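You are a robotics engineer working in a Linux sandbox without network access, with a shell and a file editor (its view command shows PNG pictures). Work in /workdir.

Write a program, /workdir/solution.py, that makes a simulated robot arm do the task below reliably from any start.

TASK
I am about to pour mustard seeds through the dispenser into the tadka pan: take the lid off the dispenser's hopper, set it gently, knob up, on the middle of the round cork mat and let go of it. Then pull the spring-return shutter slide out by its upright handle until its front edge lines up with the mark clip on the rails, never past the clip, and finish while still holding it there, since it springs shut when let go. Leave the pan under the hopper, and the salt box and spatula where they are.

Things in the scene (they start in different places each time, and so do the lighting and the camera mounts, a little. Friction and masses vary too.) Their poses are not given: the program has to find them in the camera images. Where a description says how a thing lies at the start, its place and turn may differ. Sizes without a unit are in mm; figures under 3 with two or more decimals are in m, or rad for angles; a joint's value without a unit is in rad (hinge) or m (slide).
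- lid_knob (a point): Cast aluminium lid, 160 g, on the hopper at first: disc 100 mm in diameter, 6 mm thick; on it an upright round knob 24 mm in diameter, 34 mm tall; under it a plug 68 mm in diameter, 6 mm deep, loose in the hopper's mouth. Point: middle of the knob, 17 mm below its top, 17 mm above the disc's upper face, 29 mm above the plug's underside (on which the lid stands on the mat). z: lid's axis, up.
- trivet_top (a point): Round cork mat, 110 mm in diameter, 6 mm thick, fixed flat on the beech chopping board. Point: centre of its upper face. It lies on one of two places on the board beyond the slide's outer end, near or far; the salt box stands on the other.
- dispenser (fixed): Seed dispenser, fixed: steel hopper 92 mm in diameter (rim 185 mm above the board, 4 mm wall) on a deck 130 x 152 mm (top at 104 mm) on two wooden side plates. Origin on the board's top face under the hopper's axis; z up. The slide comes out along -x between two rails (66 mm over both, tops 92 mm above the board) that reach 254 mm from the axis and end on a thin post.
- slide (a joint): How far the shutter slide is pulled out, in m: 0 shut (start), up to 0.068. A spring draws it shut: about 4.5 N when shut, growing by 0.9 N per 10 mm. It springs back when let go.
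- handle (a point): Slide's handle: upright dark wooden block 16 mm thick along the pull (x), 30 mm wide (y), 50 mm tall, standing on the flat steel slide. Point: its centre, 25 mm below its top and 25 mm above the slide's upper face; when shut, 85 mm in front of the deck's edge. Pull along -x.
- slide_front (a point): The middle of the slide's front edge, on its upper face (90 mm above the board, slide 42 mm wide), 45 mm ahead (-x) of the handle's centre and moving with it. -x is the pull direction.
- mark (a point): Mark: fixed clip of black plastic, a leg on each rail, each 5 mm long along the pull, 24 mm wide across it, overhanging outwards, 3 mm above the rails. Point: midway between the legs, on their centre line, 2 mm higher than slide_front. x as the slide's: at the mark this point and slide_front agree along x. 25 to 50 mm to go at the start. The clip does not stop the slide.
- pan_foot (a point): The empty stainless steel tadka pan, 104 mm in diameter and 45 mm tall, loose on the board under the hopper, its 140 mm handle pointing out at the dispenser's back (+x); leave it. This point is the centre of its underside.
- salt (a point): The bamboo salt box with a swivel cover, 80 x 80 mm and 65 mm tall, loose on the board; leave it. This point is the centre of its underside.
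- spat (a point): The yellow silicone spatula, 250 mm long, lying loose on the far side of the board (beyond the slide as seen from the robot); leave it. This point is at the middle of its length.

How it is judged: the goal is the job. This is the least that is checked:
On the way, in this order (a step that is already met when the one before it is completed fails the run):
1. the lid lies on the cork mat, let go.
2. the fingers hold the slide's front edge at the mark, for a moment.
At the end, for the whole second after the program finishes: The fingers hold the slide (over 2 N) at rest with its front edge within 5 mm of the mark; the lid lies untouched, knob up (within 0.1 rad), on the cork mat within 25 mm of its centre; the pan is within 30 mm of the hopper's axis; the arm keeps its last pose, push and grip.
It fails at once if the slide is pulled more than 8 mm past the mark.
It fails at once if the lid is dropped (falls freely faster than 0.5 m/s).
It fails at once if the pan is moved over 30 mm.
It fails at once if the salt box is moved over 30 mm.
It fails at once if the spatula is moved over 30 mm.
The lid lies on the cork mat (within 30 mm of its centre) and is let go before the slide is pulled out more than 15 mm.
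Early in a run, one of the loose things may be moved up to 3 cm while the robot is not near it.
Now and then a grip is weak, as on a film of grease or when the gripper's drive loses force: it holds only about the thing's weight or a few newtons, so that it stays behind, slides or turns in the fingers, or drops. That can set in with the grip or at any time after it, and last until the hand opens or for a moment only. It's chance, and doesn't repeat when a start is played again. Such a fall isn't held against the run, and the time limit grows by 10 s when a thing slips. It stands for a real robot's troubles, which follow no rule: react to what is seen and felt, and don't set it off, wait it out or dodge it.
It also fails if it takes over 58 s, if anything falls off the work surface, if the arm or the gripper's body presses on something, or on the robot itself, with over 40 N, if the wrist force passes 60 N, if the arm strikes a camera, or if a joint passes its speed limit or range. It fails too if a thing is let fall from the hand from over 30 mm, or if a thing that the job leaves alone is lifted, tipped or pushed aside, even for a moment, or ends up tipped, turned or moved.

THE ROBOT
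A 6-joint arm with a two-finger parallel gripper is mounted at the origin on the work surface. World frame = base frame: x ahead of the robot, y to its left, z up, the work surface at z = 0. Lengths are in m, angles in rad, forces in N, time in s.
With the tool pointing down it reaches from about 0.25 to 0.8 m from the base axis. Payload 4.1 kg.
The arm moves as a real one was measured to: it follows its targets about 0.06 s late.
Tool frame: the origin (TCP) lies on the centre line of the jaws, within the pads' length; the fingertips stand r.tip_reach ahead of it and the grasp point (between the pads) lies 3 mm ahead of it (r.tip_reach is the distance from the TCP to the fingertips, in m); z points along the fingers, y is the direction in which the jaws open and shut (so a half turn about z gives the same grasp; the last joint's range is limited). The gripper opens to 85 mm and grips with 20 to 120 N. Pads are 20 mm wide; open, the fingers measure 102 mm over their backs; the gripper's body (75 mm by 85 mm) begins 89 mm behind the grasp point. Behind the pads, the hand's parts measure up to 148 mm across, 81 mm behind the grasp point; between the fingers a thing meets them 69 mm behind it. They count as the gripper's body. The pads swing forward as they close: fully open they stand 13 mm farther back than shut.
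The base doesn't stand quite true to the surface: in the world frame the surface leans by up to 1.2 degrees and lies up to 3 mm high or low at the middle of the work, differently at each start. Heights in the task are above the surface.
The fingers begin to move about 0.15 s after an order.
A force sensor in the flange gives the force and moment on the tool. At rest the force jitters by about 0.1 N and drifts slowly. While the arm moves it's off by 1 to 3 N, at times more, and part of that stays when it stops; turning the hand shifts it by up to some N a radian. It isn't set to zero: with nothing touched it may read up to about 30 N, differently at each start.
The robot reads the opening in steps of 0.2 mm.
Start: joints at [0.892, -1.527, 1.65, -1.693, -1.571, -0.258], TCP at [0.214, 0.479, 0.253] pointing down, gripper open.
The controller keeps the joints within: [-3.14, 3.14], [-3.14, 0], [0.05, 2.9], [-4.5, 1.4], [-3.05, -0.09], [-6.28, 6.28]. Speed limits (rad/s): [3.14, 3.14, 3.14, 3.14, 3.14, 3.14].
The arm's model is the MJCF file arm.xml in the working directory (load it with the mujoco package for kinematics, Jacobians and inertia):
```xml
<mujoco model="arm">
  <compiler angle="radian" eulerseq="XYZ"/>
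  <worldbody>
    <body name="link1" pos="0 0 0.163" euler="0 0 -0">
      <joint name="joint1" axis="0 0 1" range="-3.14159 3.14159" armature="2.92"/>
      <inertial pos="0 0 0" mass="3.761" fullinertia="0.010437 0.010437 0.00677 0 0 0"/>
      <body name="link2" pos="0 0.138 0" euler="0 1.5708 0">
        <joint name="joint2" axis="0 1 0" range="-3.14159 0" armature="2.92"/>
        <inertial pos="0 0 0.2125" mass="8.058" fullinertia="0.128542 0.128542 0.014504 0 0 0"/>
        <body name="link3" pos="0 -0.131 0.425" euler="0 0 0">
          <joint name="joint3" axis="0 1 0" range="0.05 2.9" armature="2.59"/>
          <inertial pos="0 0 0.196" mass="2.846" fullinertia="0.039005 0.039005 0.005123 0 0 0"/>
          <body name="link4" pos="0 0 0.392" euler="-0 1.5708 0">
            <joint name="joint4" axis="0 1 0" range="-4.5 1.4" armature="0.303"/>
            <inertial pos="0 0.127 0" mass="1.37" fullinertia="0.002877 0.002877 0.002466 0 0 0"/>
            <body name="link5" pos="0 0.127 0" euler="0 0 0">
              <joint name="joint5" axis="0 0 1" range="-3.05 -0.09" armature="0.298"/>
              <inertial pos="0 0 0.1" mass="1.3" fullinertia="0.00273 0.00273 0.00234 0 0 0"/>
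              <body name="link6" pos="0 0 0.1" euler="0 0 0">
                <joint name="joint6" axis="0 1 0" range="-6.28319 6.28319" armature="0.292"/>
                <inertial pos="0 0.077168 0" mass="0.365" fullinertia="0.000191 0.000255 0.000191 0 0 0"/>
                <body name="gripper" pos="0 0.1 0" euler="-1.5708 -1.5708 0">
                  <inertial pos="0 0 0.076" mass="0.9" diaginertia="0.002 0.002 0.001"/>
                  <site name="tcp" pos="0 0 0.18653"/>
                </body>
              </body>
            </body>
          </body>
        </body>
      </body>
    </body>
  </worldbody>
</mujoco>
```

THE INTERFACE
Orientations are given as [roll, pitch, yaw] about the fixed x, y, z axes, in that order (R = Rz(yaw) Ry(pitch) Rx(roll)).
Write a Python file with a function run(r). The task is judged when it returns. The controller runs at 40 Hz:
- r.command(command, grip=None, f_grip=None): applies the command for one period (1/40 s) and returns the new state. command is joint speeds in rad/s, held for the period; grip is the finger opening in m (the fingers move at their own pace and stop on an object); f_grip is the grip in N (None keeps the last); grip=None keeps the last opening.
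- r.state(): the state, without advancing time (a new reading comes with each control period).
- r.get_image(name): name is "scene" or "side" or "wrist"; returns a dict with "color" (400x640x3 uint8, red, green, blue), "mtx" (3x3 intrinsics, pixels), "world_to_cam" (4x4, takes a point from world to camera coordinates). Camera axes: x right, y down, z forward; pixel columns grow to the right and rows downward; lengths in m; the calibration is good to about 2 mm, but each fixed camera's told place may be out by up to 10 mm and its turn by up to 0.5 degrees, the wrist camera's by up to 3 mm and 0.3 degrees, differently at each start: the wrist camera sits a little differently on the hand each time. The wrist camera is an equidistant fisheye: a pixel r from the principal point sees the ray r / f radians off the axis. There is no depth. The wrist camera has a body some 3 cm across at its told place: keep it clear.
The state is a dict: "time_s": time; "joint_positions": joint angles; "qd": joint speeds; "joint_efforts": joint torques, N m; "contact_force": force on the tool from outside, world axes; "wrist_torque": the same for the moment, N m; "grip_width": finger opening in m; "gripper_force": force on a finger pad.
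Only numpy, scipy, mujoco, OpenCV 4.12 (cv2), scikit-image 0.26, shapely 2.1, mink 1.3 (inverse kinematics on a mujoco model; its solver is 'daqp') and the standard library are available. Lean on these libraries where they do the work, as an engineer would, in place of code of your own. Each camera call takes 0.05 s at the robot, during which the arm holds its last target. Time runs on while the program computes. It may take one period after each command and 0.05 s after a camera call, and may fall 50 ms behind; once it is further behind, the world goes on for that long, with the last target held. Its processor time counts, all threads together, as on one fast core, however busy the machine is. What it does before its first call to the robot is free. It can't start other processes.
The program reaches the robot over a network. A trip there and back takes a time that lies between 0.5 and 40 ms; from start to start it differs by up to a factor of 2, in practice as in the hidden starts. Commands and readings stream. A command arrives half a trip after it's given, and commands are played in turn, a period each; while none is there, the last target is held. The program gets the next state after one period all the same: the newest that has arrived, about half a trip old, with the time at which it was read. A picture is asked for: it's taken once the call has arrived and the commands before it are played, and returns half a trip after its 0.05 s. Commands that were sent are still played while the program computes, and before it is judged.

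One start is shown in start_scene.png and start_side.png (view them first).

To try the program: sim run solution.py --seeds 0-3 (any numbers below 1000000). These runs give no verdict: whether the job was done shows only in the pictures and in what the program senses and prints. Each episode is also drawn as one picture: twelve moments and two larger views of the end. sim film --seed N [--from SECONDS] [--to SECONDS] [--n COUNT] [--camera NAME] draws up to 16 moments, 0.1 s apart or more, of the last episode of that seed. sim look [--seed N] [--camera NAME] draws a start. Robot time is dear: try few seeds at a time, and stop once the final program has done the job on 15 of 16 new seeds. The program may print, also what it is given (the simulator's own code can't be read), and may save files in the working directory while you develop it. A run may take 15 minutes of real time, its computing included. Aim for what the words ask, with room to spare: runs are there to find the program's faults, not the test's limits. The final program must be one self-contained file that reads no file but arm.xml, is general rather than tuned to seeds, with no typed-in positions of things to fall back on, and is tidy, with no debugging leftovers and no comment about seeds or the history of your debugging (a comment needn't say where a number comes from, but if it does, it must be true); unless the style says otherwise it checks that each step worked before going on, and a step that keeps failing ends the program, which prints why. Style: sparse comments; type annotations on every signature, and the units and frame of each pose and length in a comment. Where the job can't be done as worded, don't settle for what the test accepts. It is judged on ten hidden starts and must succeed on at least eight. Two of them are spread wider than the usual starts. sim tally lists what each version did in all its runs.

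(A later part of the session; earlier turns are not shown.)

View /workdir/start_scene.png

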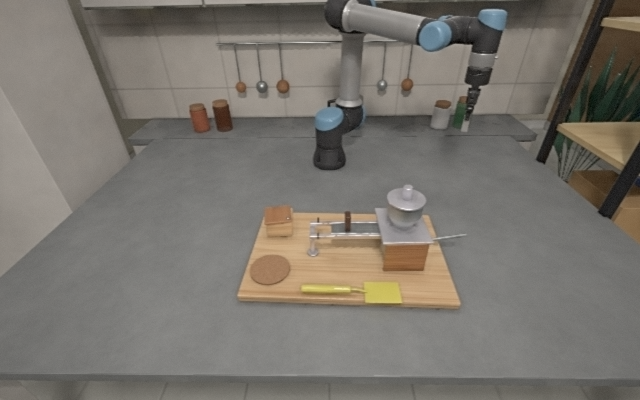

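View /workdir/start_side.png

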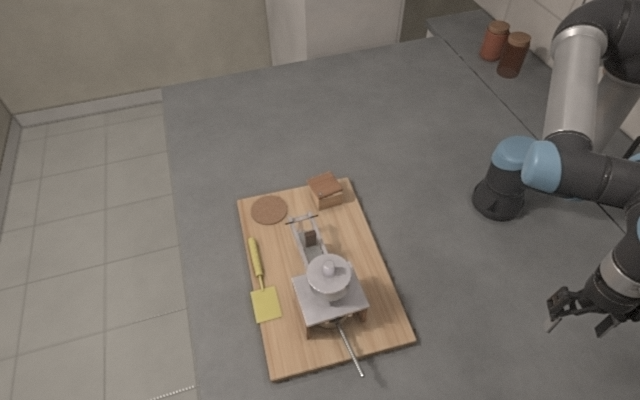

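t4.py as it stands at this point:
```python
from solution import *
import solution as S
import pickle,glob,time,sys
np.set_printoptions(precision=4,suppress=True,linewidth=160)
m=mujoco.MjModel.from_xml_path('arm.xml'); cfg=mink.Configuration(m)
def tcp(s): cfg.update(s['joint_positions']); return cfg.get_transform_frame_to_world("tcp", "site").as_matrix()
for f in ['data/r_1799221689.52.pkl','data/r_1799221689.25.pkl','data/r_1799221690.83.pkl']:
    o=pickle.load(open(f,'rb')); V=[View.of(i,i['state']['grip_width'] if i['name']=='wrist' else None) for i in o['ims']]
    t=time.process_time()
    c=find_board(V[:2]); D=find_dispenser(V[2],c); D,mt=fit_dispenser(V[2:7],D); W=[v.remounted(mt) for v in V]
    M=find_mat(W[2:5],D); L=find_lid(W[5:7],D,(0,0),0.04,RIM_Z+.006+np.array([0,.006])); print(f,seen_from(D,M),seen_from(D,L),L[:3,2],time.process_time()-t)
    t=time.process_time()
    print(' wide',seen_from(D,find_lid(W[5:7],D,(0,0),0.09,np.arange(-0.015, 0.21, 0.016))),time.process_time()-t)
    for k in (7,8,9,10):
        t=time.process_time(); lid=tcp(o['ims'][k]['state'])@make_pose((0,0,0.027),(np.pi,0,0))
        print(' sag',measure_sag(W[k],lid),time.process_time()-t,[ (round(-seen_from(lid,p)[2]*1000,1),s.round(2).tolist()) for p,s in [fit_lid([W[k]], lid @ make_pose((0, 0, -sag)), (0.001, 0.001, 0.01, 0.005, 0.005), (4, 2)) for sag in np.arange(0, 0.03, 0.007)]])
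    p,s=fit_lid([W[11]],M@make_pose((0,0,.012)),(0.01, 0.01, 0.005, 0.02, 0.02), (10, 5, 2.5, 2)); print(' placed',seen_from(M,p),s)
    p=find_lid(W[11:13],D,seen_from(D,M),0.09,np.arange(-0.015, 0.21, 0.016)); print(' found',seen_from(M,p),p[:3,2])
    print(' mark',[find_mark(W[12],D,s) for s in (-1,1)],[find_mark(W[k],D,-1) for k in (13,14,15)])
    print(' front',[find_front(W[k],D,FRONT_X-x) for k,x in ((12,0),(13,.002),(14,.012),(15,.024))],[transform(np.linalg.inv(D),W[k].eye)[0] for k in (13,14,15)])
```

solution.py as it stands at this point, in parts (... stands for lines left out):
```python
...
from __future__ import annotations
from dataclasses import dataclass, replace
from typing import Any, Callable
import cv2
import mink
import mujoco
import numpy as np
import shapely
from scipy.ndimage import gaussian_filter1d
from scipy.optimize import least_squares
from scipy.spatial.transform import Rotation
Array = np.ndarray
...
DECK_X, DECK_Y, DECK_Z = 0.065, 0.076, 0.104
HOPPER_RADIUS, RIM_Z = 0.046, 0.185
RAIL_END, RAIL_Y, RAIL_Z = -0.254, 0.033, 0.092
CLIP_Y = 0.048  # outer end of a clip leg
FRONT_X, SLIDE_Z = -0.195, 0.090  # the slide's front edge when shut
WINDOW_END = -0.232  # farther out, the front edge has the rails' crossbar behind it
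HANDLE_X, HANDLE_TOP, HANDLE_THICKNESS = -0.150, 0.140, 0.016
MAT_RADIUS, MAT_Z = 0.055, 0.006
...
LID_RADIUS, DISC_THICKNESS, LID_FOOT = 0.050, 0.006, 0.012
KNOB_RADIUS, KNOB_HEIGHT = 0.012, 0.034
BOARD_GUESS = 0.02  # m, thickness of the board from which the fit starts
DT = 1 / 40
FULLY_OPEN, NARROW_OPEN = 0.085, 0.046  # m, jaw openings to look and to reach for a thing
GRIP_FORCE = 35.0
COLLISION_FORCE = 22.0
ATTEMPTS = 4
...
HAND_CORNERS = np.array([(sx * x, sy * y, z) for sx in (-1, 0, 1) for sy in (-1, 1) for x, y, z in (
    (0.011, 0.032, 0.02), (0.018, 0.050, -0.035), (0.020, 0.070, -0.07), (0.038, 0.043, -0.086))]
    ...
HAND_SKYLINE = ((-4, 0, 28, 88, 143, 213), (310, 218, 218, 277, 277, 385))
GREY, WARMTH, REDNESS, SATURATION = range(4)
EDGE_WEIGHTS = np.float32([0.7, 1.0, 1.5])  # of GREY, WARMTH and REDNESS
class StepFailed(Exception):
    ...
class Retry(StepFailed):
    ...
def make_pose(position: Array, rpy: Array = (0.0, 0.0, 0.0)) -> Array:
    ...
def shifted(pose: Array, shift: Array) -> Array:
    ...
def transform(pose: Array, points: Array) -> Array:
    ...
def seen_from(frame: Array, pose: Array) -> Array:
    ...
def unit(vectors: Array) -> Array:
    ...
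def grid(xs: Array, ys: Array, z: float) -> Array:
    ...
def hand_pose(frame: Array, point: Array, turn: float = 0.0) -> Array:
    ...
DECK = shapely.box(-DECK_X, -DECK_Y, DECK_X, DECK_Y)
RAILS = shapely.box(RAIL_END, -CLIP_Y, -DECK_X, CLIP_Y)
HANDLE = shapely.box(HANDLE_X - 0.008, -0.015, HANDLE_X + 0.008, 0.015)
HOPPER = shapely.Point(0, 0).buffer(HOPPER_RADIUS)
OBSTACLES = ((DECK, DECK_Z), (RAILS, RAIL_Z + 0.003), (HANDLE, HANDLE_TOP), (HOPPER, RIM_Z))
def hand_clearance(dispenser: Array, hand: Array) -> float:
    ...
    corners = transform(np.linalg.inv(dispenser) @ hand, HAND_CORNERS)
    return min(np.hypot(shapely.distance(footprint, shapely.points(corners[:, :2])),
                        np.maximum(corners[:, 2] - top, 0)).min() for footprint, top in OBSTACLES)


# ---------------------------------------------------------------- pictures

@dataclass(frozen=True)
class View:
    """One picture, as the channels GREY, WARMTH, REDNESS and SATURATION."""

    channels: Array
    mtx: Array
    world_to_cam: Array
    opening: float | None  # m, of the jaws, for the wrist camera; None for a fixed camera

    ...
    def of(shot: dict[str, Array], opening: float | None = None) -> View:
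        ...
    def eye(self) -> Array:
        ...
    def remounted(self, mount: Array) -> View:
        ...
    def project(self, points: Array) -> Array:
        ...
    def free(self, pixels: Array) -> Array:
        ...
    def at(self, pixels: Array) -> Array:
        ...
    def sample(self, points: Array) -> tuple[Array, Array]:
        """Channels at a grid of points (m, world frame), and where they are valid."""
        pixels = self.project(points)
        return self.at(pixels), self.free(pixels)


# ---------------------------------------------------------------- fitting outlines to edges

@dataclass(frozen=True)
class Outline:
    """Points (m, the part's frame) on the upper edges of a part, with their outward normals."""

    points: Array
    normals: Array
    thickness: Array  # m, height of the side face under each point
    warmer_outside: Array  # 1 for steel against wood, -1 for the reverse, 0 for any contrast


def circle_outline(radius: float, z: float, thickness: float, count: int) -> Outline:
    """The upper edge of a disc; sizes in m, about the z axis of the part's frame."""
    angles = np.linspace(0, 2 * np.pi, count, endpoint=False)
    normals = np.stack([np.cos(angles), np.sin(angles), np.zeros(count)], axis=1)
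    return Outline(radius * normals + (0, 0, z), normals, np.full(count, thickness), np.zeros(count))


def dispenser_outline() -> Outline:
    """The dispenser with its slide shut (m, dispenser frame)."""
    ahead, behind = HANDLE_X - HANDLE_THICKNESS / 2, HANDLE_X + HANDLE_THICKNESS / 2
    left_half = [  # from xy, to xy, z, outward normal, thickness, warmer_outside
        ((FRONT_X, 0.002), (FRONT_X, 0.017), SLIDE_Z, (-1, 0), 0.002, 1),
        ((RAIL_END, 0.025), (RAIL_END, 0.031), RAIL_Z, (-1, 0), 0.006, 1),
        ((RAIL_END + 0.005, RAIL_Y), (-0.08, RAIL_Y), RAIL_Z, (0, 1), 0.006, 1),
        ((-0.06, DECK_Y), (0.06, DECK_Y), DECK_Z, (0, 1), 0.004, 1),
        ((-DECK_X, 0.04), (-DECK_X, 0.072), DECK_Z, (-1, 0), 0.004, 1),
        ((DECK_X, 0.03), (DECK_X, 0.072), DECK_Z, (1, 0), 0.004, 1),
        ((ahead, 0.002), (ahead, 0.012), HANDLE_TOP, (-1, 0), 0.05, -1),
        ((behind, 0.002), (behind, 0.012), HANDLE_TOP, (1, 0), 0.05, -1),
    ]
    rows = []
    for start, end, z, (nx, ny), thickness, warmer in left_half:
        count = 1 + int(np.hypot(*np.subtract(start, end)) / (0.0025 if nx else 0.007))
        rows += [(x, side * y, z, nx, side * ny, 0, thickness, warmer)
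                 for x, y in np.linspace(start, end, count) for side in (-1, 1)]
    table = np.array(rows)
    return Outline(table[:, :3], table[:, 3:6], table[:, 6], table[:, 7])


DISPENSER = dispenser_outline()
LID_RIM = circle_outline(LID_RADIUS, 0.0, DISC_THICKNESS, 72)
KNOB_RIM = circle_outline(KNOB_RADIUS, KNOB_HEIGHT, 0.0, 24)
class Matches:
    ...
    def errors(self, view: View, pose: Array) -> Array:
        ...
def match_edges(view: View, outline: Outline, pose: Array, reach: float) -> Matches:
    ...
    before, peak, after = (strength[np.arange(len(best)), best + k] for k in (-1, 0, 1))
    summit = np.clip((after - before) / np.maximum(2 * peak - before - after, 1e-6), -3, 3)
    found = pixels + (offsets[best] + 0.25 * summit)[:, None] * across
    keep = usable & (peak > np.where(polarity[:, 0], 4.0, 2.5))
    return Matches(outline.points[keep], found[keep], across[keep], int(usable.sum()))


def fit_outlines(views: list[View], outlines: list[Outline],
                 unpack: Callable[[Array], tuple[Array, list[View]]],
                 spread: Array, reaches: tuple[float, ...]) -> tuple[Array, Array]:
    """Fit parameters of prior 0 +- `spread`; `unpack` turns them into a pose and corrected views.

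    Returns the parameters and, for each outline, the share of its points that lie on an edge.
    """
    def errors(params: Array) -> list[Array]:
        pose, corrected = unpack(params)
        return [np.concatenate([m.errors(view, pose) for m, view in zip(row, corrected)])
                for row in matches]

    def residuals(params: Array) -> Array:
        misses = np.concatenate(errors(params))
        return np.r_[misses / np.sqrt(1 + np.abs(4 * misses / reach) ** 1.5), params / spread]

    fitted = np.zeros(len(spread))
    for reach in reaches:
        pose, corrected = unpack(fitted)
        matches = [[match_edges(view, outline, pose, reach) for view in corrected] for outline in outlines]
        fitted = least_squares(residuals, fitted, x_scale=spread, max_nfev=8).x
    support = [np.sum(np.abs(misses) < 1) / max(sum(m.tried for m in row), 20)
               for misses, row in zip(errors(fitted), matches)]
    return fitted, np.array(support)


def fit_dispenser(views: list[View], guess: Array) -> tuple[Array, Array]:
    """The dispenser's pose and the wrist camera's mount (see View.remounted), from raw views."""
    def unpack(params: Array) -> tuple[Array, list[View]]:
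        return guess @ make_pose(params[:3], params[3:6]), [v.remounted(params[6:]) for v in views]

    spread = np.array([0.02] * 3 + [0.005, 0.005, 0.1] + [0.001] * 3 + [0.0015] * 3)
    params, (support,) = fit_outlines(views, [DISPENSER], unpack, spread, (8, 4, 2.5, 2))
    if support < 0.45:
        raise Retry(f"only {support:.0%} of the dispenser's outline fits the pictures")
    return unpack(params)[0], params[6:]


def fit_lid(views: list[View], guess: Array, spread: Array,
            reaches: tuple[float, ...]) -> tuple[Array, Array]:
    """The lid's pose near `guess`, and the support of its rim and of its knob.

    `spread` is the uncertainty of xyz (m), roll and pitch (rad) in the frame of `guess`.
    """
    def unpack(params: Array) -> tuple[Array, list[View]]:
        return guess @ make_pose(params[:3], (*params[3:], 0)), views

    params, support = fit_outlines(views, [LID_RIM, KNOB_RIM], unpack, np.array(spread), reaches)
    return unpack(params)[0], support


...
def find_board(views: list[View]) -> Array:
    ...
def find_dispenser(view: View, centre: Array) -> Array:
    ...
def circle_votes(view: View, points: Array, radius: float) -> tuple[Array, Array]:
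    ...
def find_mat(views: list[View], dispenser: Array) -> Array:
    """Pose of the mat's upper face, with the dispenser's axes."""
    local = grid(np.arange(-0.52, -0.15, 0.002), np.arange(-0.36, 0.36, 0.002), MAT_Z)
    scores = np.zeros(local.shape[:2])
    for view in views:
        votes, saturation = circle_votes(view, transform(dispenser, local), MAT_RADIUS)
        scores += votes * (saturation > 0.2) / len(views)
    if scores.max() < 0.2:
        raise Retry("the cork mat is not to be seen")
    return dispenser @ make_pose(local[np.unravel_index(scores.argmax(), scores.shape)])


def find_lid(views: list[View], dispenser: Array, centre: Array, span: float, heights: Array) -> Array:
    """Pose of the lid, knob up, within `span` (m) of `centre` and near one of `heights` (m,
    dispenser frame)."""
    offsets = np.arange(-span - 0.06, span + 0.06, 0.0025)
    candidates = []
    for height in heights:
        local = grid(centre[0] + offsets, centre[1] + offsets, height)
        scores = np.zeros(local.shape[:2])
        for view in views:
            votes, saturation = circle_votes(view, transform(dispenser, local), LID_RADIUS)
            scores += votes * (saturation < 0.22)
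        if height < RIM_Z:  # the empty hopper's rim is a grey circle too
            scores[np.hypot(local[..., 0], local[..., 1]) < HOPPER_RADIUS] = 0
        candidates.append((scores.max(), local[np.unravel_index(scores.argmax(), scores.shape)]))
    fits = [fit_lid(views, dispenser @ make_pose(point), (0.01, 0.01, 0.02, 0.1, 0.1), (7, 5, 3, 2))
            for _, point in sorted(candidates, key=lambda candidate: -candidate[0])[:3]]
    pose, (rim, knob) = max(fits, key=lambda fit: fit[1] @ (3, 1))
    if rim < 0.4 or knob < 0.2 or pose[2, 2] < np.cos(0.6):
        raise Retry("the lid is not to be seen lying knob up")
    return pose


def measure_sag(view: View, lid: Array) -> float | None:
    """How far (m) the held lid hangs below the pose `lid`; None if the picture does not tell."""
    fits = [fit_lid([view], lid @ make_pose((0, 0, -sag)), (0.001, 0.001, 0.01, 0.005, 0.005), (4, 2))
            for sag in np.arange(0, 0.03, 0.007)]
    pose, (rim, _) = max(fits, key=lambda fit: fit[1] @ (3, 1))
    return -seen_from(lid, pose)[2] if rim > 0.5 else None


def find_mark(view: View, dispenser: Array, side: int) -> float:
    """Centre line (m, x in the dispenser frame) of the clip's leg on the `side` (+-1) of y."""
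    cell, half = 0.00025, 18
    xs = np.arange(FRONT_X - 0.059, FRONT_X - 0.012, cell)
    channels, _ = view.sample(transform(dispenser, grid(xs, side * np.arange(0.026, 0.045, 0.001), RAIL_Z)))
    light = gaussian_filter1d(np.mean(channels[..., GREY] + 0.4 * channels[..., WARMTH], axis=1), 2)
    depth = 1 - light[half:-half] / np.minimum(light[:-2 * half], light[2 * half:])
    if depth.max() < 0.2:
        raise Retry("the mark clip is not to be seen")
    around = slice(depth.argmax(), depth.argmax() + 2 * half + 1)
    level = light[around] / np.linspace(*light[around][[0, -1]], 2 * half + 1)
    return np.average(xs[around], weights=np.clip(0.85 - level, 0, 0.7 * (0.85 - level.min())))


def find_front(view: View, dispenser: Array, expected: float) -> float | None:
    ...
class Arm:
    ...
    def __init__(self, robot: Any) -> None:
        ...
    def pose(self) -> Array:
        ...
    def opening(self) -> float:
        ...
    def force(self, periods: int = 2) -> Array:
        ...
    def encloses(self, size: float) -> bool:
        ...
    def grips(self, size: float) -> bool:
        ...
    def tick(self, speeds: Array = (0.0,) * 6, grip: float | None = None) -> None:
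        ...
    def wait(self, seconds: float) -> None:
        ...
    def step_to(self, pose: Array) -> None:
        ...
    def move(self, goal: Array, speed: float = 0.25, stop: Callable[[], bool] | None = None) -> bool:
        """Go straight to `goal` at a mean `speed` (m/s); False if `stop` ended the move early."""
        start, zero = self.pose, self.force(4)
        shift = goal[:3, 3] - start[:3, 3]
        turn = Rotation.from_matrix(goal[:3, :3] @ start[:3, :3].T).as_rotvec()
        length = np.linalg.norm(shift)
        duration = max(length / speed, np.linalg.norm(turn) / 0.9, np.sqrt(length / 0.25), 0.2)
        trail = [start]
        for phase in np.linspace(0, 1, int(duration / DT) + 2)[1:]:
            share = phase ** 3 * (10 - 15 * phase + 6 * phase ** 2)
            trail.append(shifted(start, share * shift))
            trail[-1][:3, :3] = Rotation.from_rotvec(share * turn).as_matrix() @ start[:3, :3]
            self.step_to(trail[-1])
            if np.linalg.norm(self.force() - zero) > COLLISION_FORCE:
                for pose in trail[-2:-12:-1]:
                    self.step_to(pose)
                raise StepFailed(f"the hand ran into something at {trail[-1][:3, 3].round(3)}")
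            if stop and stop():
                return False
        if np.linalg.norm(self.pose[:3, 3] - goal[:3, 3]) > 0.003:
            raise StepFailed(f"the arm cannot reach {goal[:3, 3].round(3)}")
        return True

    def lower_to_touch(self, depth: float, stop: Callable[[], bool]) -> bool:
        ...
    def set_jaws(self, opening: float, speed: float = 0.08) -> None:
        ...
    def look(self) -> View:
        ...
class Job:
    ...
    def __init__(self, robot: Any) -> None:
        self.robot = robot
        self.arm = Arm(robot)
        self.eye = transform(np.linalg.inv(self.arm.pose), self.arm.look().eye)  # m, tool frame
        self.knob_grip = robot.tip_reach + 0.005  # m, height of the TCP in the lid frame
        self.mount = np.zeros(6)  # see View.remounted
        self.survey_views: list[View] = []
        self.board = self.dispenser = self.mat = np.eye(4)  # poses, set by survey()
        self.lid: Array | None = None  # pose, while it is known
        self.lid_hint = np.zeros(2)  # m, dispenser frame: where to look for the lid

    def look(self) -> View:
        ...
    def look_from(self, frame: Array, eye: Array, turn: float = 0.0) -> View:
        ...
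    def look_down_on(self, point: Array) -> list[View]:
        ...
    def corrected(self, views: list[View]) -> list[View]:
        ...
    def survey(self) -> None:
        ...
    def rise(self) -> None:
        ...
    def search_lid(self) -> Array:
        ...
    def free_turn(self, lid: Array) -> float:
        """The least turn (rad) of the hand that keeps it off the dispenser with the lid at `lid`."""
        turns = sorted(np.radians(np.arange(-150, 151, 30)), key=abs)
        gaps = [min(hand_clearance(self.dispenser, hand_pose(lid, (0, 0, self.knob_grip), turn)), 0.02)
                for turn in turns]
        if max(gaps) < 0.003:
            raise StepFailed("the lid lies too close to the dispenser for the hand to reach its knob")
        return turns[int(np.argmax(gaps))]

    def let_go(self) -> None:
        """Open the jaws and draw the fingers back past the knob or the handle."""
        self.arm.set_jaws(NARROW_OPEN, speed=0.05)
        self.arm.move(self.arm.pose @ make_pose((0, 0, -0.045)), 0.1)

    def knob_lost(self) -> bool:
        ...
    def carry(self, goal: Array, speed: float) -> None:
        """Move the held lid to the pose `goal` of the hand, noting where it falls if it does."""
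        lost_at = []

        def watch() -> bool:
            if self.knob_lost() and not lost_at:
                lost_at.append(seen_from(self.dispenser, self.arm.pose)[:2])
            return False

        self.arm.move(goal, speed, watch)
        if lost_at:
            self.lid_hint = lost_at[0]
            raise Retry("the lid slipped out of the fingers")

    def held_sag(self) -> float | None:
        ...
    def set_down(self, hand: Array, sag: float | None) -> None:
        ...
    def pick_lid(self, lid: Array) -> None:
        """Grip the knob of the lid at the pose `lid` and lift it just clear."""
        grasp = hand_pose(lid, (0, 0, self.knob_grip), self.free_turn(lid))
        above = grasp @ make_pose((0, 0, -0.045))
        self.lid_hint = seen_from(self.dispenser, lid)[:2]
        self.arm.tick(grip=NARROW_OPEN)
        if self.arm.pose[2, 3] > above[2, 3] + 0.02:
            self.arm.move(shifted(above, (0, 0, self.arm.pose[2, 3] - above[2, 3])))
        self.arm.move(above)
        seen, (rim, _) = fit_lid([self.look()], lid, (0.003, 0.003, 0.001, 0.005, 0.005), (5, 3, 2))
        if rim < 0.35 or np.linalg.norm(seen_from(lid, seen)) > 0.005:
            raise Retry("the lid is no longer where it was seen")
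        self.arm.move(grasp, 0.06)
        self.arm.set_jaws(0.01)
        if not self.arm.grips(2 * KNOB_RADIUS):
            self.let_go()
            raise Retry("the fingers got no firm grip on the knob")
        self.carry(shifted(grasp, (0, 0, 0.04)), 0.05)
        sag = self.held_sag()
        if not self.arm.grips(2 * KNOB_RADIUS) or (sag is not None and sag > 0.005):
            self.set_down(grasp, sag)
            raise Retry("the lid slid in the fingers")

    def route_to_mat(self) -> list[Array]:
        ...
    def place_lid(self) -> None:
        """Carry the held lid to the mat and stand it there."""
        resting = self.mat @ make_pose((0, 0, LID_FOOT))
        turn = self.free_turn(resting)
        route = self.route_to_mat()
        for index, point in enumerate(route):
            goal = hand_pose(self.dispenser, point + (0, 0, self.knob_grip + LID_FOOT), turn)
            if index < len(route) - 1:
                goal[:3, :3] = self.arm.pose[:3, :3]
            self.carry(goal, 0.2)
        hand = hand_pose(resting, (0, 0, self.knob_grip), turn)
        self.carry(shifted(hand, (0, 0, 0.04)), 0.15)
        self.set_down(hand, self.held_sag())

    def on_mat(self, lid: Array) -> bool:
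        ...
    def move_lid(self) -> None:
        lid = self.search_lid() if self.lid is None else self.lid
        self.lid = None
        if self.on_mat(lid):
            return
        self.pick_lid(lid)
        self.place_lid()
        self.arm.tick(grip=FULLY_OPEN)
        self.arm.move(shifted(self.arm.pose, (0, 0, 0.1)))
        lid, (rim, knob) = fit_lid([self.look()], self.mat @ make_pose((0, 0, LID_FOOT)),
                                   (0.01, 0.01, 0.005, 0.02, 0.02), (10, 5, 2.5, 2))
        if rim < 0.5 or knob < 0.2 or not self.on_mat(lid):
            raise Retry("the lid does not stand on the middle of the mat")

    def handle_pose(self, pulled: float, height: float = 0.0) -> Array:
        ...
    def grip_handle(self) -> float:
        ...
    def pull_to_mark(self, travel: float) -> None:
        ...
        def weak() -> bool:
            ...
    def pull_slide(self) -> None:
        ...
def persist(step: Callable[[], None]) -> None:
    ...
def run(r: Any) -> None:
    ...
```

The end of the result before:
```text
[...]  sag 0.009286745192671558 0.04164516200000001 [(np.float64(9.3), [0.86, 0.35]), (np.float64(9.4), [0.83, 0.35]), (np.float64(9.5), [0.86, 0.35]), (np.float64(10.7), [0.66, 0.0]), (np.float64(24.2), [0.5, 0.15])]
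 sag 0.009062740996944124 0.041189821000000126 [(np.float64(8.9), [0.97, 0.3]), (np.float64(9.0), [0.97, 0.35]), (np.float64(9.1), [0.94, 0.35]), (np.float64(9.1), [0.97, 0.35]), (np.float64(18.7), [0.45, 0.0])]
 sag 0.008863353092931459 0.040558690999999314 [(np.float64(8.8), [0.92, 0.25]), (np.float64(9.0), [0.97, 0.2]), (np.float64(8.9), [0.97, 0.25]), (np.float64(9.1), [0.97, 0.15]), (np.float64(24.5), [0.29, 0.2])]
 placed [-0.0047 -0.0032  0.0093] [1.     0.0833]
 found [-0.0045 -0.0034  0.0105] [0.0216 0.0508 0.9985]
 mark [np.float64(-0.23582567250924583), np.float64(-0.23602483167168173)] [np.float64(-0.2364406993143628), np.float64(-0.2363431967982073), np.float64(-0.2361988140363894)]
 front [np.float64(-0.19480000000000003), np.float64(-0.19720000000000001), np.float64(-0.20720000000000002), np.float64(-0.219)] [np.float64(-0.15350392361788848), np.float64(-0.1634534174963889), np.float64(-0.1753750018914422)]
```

```bash
cd /workdir; python - <<'E'
s=open('solution.py').read()
def rep(a,b):
    global s
    assert s.count(a)==1,(s.count(a),a); s=s.replace(a,b)
def between(a,b,new):
    global s
    i=s.index(a); j=s.index(b,i); s=s[:i]+new+s[j:]
between('def circle_outline','def dispenser_outline','''def disc_outline(radius: float, thickness: float) -> Outline:
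    """The upper edge of a disc (m), about the origin of its frame."""
    angles = np.linspace(0, 2 * np.pi, 72, endpoint=False)
    zeros = np.zeros(len(angles))
    normals = np.stack([np.cos(angles), np.sin(angles), zeros], axis=1)
    return Outline(radius * normals, normals, zeros + thickness, zeros)


''')
between('LID_RIM = ','\n\n@dataclass','''LID = disc_outline(LID_RADIUS, DISC_THICKNESS)
MAT = disc_outline(MAT_RADIUS, MAT_Z)
''')
between('def fit_outlines','def fit_dispenser','''def fit_outline(outline: Outline, unpack: Callable[[Array], tuple[Array, list[View]]],
                spread: Array, reaches: tuple[float, ...]) -> tuple[Array, float]:
    """Fit parameters of prior 0 +- `spread`; `unpack` turns them into the part's pose and the views.

    Returns the parameters and their support: the share of the outline that lies on edges.
    """
    def errors(params: Array) -> Array:
        pose, views = unpack(params)
        return np.concatenate([found.errors(view, pose) for found, view in zip(matches, views)])

    def residuals(params: Array) -> Array:
        misses = errors(params)
        return np.r_[misses / np.sqrt(1 + np.abs(4 * misses / reach) ** 1.5), params / spread]

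    fitted = np.zeros(len(spread))
    for reach in reaches:
        pose, views = unpack(fitted)
        matches = [match_edges(view, outline, pose, reach) for view in views]
        fitted = least_squares(residuals, fitted, x_scale=spread, max_nfev=8).x
    return fitted, np.sum(np.abs(errors(fitted)) < 1) / max(sum(found.tried for found in matches), 20)


''')
rep("params, (support,) = fit_outlines(views, [DISPENSER], unpack,","params, support = fit_outline(DISPENSER, unpack,")
between('def fit_lid','# -----','''def fit_disc(views: list[View], outline: Outline, guess: Array, sideways: float, upwards: float,
             tilt: float = 0.001, reaches: tuple[float, ...] = (6, 3, 2)) -> tuple[Array, float]:
    """A disc's pose and its support, given how far off `guess` may be (m, m and rad)."""
    def unpack(params: Array) -> tuple[Array, list[View]]:
        return guess @ make_pose(params[:3], (*params[3:], 0)), views

    params, support = fit_outline(outline, unpack, np.array([sideways, sideways, upwards, tilt, tilt]), reaches)
    return unpack(params)[0], support


''')
rep('''    return dispenser @ make_pose(local[np.unravel_index(scores.argmax(), scores.shape)])
''','''    guess = dispenser @ make_pose(local[np.unravel_index(scores.argmax(), scores.shape)])
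    return fit_disc(views, MAT, guess, 0.003, 0.001, reaches=(3, 2))[0]
''')
between('    fits = [fit_lid(views, dispenser','def measure_sag','''    fits = [fit_disc(views, LID, dispenser @ make_pose(point), 0.01, 0.02, 0.15, (8, 6, 4, 2))
            for _, point in sorted(candidates, key=lambda candidate: -candidate[0])[:4]]
    pose, support = max(fits, key=lambda fit: fit[1])
    upright = pose[:3, 2] @ dispenser[:3, 2]
    if support < 0.45 or upright < np.cos(0.6):
        raise Retry("the lid is not to be seen lying knob up")
    if upright > np.cos(0.09):  # a tilt this small is the fit's noise
        return fit_disc(views, LID, dispenser @ make_pose(seen_from(dispenser, pose)), 0.01, 0.01)[0]
    return pose


''')
between('    fits = [fit_lid([view]','def find_mark','''    fits = [fit_disc([view], LID, lid @ make_pose((0, 0, -sag)), 0.001, 0.01, 0.005, (4, 2))
            for sag in np.arange(0, 0.03, 0.007)]
    pose, support = max(fits, key=lambda fit: fit[1])
    return -seen_from(lid, pose)[2] if support > 0.6 else None


''')
rep('''        trail = [start]
        for phase in np.linspace(0, 1, int(duration / DT) + 2)[1:]:
''','''        trail, phase, pace = [start], 0.0, 1.0
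        while phase < 1 and pace > 0:
            phase = min(phase + pace * DT / duration, 1)
''')
rep('''            if stop and stop():
                return False
        if np''','''            if pace < 1 or (stop and stop()):
                pace -= 0.25
        if pace < 1:
            return False
        if np''')
rep("robot.tip_reach + 0.005","robot.tip_reach + 0.007")
between('        gaps = [min(hand_cl','    def let_go','''        gaps = np.array([hand_clearance(self.dispenser, hand_pose(lid, (0, 0, self.knob_grip), turn))
                         for turn in turns])
        if gaps.max() < 0.003:
            raise StepFailed("the hand cannot reach the lid's knob so close to the dispenser")
        return turns[np.argmax(np.minimum(gaps, 0.02) - 0.002 * np.abs(turns))]

''')
rep("turns = sorted(np.radians(np.arange(-150, 151, 30)), key=abs)","turns = np.radians(np.arange(-150, 151, 30))")
between('        lost_at = []','            raise Retry("the lid slipped out','''        if not self.arm.move(goal, speed, self.knob_lost):
            self.lid_hint = seen_from(self.dispenser, self.arm.pose)[:2]
''')
rep('''seen, (rim, _) = fit_lid([self.look()], lid, (0.003, 0.003, 0.001, 0.005, 0.005), (5, 3, 2))
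        if rim < 0.35''','''seen, support = fit_disc([self.look()], LID, lid, 0.003, 0.001)
        if support < 0.35''')
rep("sag > 0.005","sag > 0.006")
rep("0.125])","0.135])")
between("        lid, (rim, knob) = fit_lid([self.look()]","            raise Retry(\"the lid does not",'''        resting = self.mat @ make_pose((0, 0, LID_FOOT))
        lid, support = fit_disc([self.look()], LID, resting, 0.01, 0.005, 0.02, (10, 5, 2.5, 2))
        if support < 0.6 or not self.on_mat(lid):
''')
open('solution.py','w').write(s)
s=open('t4.py').read()
between("        print(' sag'","    p=find_lid(W[11","""        print(' sag',measure_sag(W[k],lid))
    p,s=fit_disc([W[11]],LID,M@make_pose((0,0,.012)),0.01,0.005, 0.02, (10, 5, 2.5, 2)); print(' placed',seen_from(M,p),s)
""")
open('t4.py','w').write(s)
E
python t4.py | grep -v -e mark -e front; cat solution.py rec.py > dev.py; sim run dev.py --seeds 5-8
```

```text
data/r_1799221689.52.pkl [-0.3807 -0.0048  0.0069] [-0.0004  0.0008  0.1907] [-0.0034 -0.0071  1.    ] 0.4469559139999999
 wide [-0.0004  0.0008  0.1907] 0.22167091000000005
 sag 0.00166861047767361
 sag 0.0013442979131887411
 sag 0.000815841085799518
 sag 0.0015925673833682014
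 placed [-0.0015  0.0007  0.0055] 1.0
 found [-0.0016  0.0006  0.0075] [-0.0034 -0.0071  1.    ]
data/r_1799221689.25.pkl [-0.3183 -0.1815  0.0063] [-0.0003  0.0012  0.1899] [-0.0063 -0.0032  1.    ] 0.4332893430000002
 wide [-0.0003  0.0012  0.1899] 0.21948874899999993
 sag 0.0030018305402059464
 sag 0.0027833014893580144
 sag 0.0013309836059290647
 sag 0.002601713066058893
 placed [0.0017 0.0015 0.0095] 1.0
 found [0.0017 0.0007 0.0101] [ 0.0902 -0.0349  0.9953]
data/r_1799221690.83.pkl [-0.3043  0.1499  0.0066] [-0.0004 -0.0001  0.1908] [0.0038 0.0004 1.    ] 0.434787413
 wide [-0.0004 -0.0001  0.1908] 0.22627331400000017
 sag 0.0041076322772141405
 sag 0.00917058751978364
 sag 0.008971217333557047
 sag 0.00909043957849813
 placed [-0.0024 -0.0051  0.0088] 1.0
 found [-0.0025 -0.0051  0.0095] [0.0038 0.0004 1.    ]
seed 5: ran (27.97 s, 0.61 s of it while the program computed)
  peaks (forces smoothed over 0.04 s; joint_speed as a share of its limit): {'wrist_N': 8.0, 'joint_speed': 0.5}
  printed:
    Holding the slide 31.0 mm out, 0.3 mm short of the mark's centre line.
    data/r_1799222057.42.pkl
seed 6: ran (27.69 s, 0.66 s of it while the program computed)
  peaks (forces smoothed over 0.04 s; joint_speed as a share of its limit): {'wrist_N': 8.8, 'joint_speed': 0.5}
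  printed:
    Holding the slide 33.6 mm out, 0.3 mm short of the mark's centre line.
    data/r_1799222058.93.pkl
seed 7: ran (27.37 s, 0.62 s of it while the program computed)
  peaks (forces smoothed over 0.04 s; joint_speed as a share of its limit): {'wrist_N': 8.79, 'joint_speed': 0.5}
  printed:
    Holding the slide 28.6 mm out, 0.2 mm short of the mark's centre line.
    data/r_1799222057.10.pkl
seed 8: ran (26.91 s, 0.62 s of it while the program computed)
  peaks (forces smoothed over 0.04 s; joint_speed as a share of its limit): {'wrist_N': 7.42, 'joint_speed': 0.51}
  printed:
    Holding the slide 28.2 mm out, 0.2 mm short of the mark's centre line.
    data/r_1799222058.02.pkl
seed 5 drawn, picture: /workdir/pics/film_13_5.png
seed 6 drawn, picture: /workdir/pics/film_13_6.png
seed 7 drawn, picture: /workdir/pics/film_13_7.png
seed 8 drawn, picture: /workdir/pics/film_13_8.png
4 run
```

```bash
cd /workdir; cat > fin.py <<'E'
import cv2,numpy as np,pickle,sys
rows=[]
for f in sys.argv[1:]:
    o=pickle.load(open(f,'rb')); I=[i['color'][...,::-1] for i in o['ims']]
    z=lambda im,x,y,w,h,k: cv2.resize(im[y:y+h,x:x+w],None,fx=k,fy=k,interpolation=cv2.INTER_CUBIC)
    rows.append(np.hstack([z(I[-4],220,100,200,180,2),z(I[-3],280,40,240,180,2),z(I[-1],290,160,160,120,3)]))
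cv2.imwrite('m.png',np.vstack(rows))
E
python fin.py data/r_1799222057.42.pkl data/r_1799222058.93.pkl data/r_1799222057.10.pkl data/r_1799222058.02.pkl
```

View /workdir/m.png

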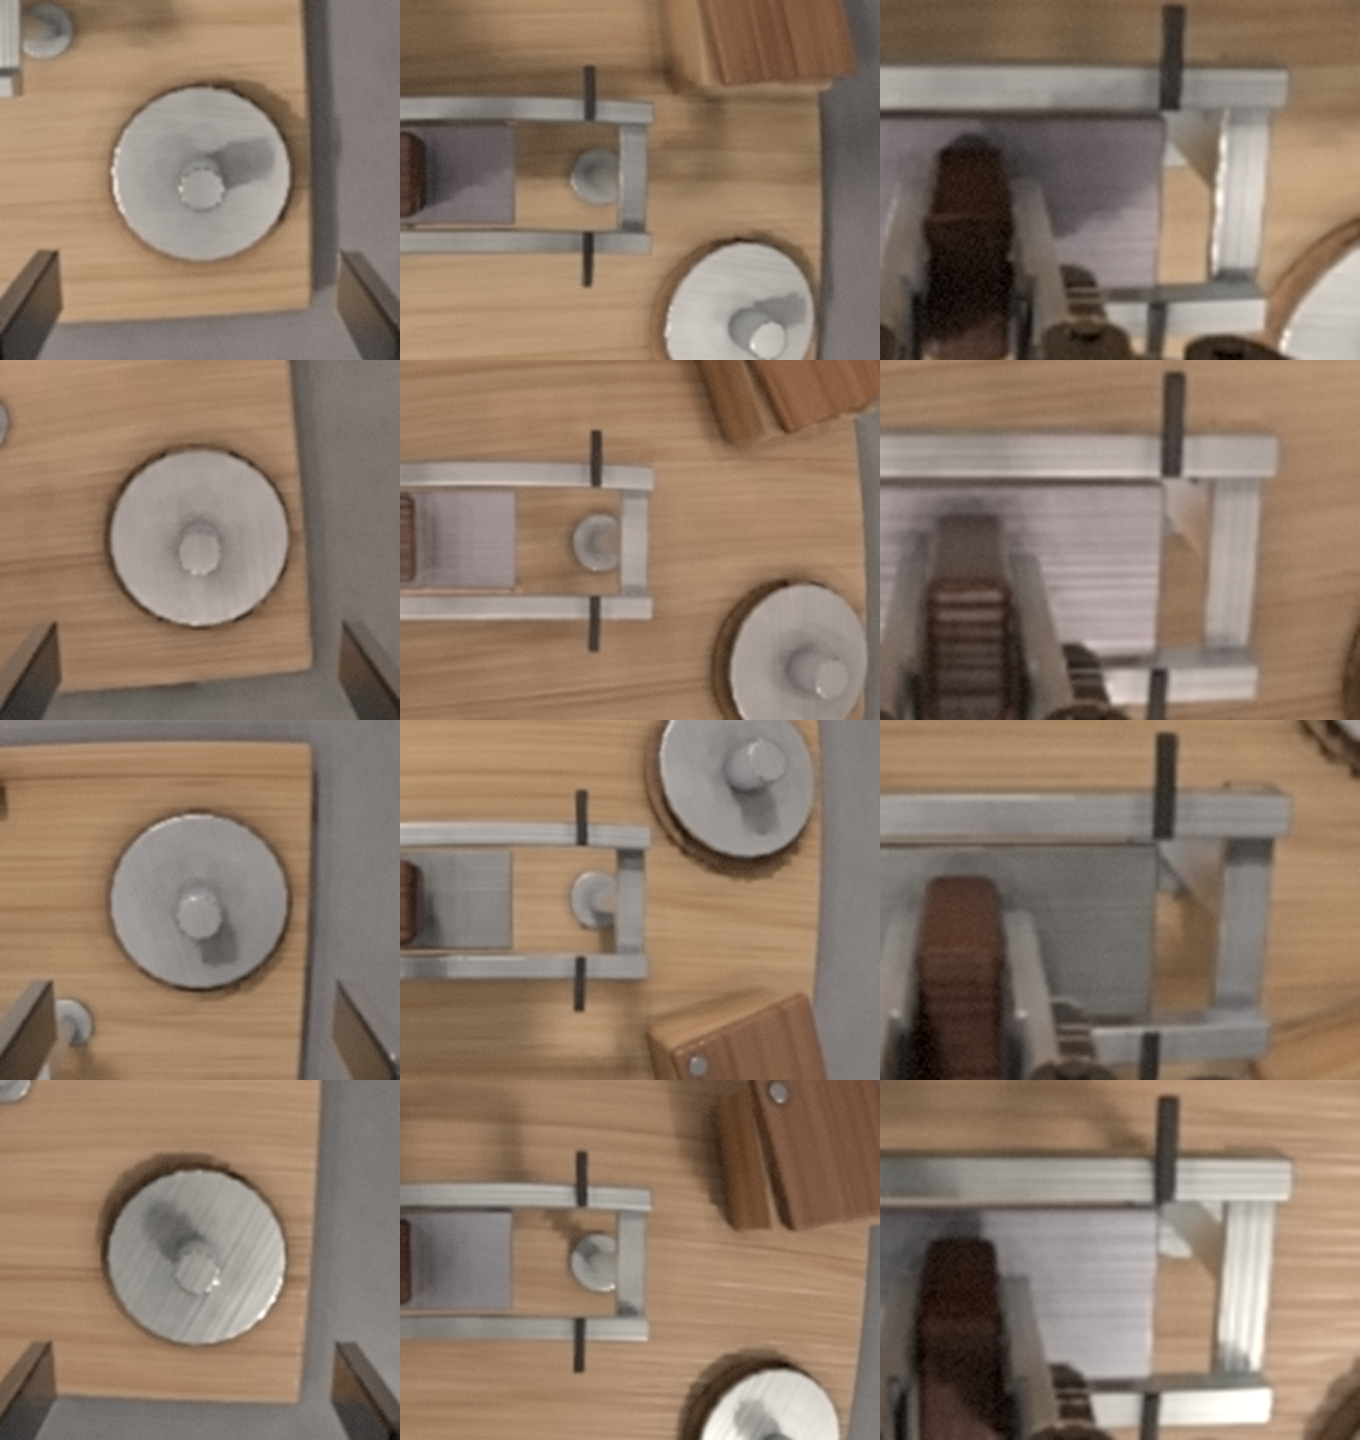

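```bash
cd /workdir; python - <<'E'
s=open('solution.py').read()
def rep(a,b):
    global s
    assert s.count(a)==1,(s.count(a),a); s=s.replace(a,b)
rep('''        self.carry(shifted(grasp, (0, 0, 0.04)), 0.05)
        sag = self.held_sag()
        if not self.arm.grips(2 * KNOB_RADIUS) or (sag is not None and sag > 0.006):
''','''        seated = self.held_sag()
        self.carry(shifted(grasp, (0, 0, 0.04)), 0.05)
        sag = self.held_sag()
        slid = seated is not None and sag is not None and sag - seated > 0.004
        if slid or not self.arm.grips(2 * KNOB_RADIUS):
''')
rep("np.cos(0.09)","np.cos(0.13)")
open('solution.py','w').write(s)
E
cat > marg.py <<'E'
from solution import *
import solution as S
import pickle,sys
np.set_printoptions(precision=1,suppress=True,linewidth=160)
m=mujoco.MjModel.from_xml_path('arm.xml'); cfg=mink.Configuration(m)
def tcp(s): cfg.update(s['joint_positions']); return cfg.get_transform_frame_to_world("tcp", "site").as_matrix()
fo=S.fit_outline; sup=[]
def f2(*a,**k):
    r=fo(*a,**k); sup.append(round(float(r[1]),2)); return r
S.fit_outline=f2
for f in sys.argv[1:]:
    o=pickle.load(open(f,'rb')); I=o['ims'][1:]; V=[View.of(i,i['state']['grip_width'] if i['name']=='wrist' else None) for i in I]
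    sup.clear()
    c=find_board(V[:2]); D=find_dispenser(V[2],c); D0=D; D,mt=fit_dispenser(V[2:7],D); W=[v.remounted(mt) for v in V]
    local = grid(np.arange(-0.52, -0.15, 0.002), np.arange(-0.36, 0.36, 0.002), MAT_Z); sc=0
    for v in W[2:5]:
        a,b=circle_votes(v,transform(D,local),MAT_RADIUS); sc=sc+a*(b>0.2)/3
    p=local[np.unravel_index(sc.argmax(),sc.shape)]
    M=find_mat(W[2:5],D); L=find_lid(W[5:7],D,(0,0),0.04,RIM_Z+.006+np.array([0,.006]))
    print(f,'D',D[:3,3]*1000,'coarse',seen_from(D,D0)*1000,'mount',mt*1000,'\n  mat',seen_from(D,M)*1000,'score %.2f / %.2f'%(sc.max(),sc[np.linalg.norm(local-p,axis=2)>0.02].max()),'lid',seen_from(D,L)*1000,sup)
    sup.clear(); fit_disc([W[7]],LID,L,0.003,0.001); h=sup[0]
    sags=[]
    for k in range(8,len(V)):
        if 0.018<V[k].opening<0.027:
            sup.clear(); x=measure_sag(W[k],tcp(I[k]['state'])@make_pose((0,0,0.029),(np.pi,0,0))); sags.append((None if x is None else round(float(x)*1000,1),max(sup)))
    print('  hover',h,'sags',sags)
E
python marg.py data/r_1799222057.42.pkl data/r_1799222058.93.pkl data/r_1799222057.10.pkl data/r_1799222058.02.pkl
cat > inj.py <<'E'

_cmd=_Rec.command
def _inject(s,c,grip=None,f_grip=None):
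    st=s.r.state()
    if not hasattr(s,'n'): s.n=None; s.k=0; s.delay=None
    if s.n is None and st['gripper_force']>20 and np.abs(c).max()>0.01:
        s.n=0
        s.delay=DELAYS[int(abs(np.linalg.inv(s.ims[1]['world_to_cam'])[1,3])*1e5)%len(DELAYS)]; print('inject at',s.delay*DT,'after',st['time_s'])
    if s.n is not None:
        s.n+=1
        if s.n==s.delay: grip=0.027
        if s.n==s.delay+10: grip=0.01
    return _cmd(s,c,grip,f_grip)
_Rec.command=_inject
E
(cat solution.py rec.py inj.py; echo "DELAYS=[72]") > dev.py; sim run dev.py --seeds 9-10
```

```text
data/r_1799222057.42.pkl D [687.   60.5  21.6] coarse [ 1.4  5.  -1.6] mount [ 0.  -0.8 -0.2  0.9 -0.1 -0.7] 
  mat [-335.5   84.4    7.2] score 0.57 / 0.21 lid [ -2.2   1.7 190.6] [0.78, 0.75, 0.75, 0.74, 0.69]
  hover 0.78 sags [(2.5, 0.82), (1.3, 1.0)]
data/r_1799222058.93.pkl D [571.2 244.   29. ] coarse [ 4.3  3.6 -9. ] mount [-0.2  0.6  0.1 -1.2  0.7 -2.7] 
  mat [-375.    71.2    7.2] score 0.47 / 0.18 lid [ -2.1   1.3 188.4] [0.77, 0.43, 0.77, 0.77, 0.72]
  hover 0.94 sags [(1.9, 0.97), (2.0, 1.0)]
data/r_1799222057.10.pkl D [533.2  94.1  26. ] coarse [ 3.6  5.3 -6. ] mount [-0.8  0.6  0.1 -1.5 -0.2 -2.9] 
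  mat [-329.9  -78.7    6.8] score 0.44 / 0.23 lid [ -1.1  -0.7 189.5] [0.82, 0.57, 0.78, 0.78, 0.74]
  hover 0.85 sags [(None, 0.6), (2.8, 1.0)]
data/r_1799222058.02.pkl D [634.6 287.3  22.7] coarse [ 4.1  0.7 -2.7] mount [-1.3  1.2  0.3 -1.   0.2  0.5] 
  mat [-359.1  109.4    6.3] score 0.51 / 0.20 lid [ -1.7   0.5 189.4] [0.79, 0.61, 0.66, 0.68, 0.62]
  hover 0.82 sags [(2.0, 0.83), (1.6, 1.0)]
seed 9: ran (35.78 s, 0.86 s of it while the program computed)
  peaks (forces smoothed over 0.04 s; joint_speed as a share of its limit): {'wrist_N': 8.45, 'joint_speed': 0.49}
  printed:
    inject at 1.8 after 10.025
    move_lid, try 1: the lid slipped out of the fingers.
    Holding the slide 31.3 mm out, 0.2 mm short of the mark's centre line.
    data/r_1799222122.35.pkl
seed 10: ran (37.56 s, 0.85 s of it while the program computed)
  peaks (forces smoothed over 0.04 s; joint_speed as a share of its limit): {'wrist_N': 11.28, 'joint_speed': 0.53}
  printed:
    inject at 1.8 after 10.8167
    move_lid, try 1: the lid slipped out of the fingers.
    Holding the slide 39.8 mm out, 0.2 mm short of the mark's centre line.
    data/r_1799222122.90.pkl
seed 9 drawn, picture: /workdir/pics/film_15_9.png
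seed 10 drawn, picture: /workdir/pics/film_15_10.png
2 run
```

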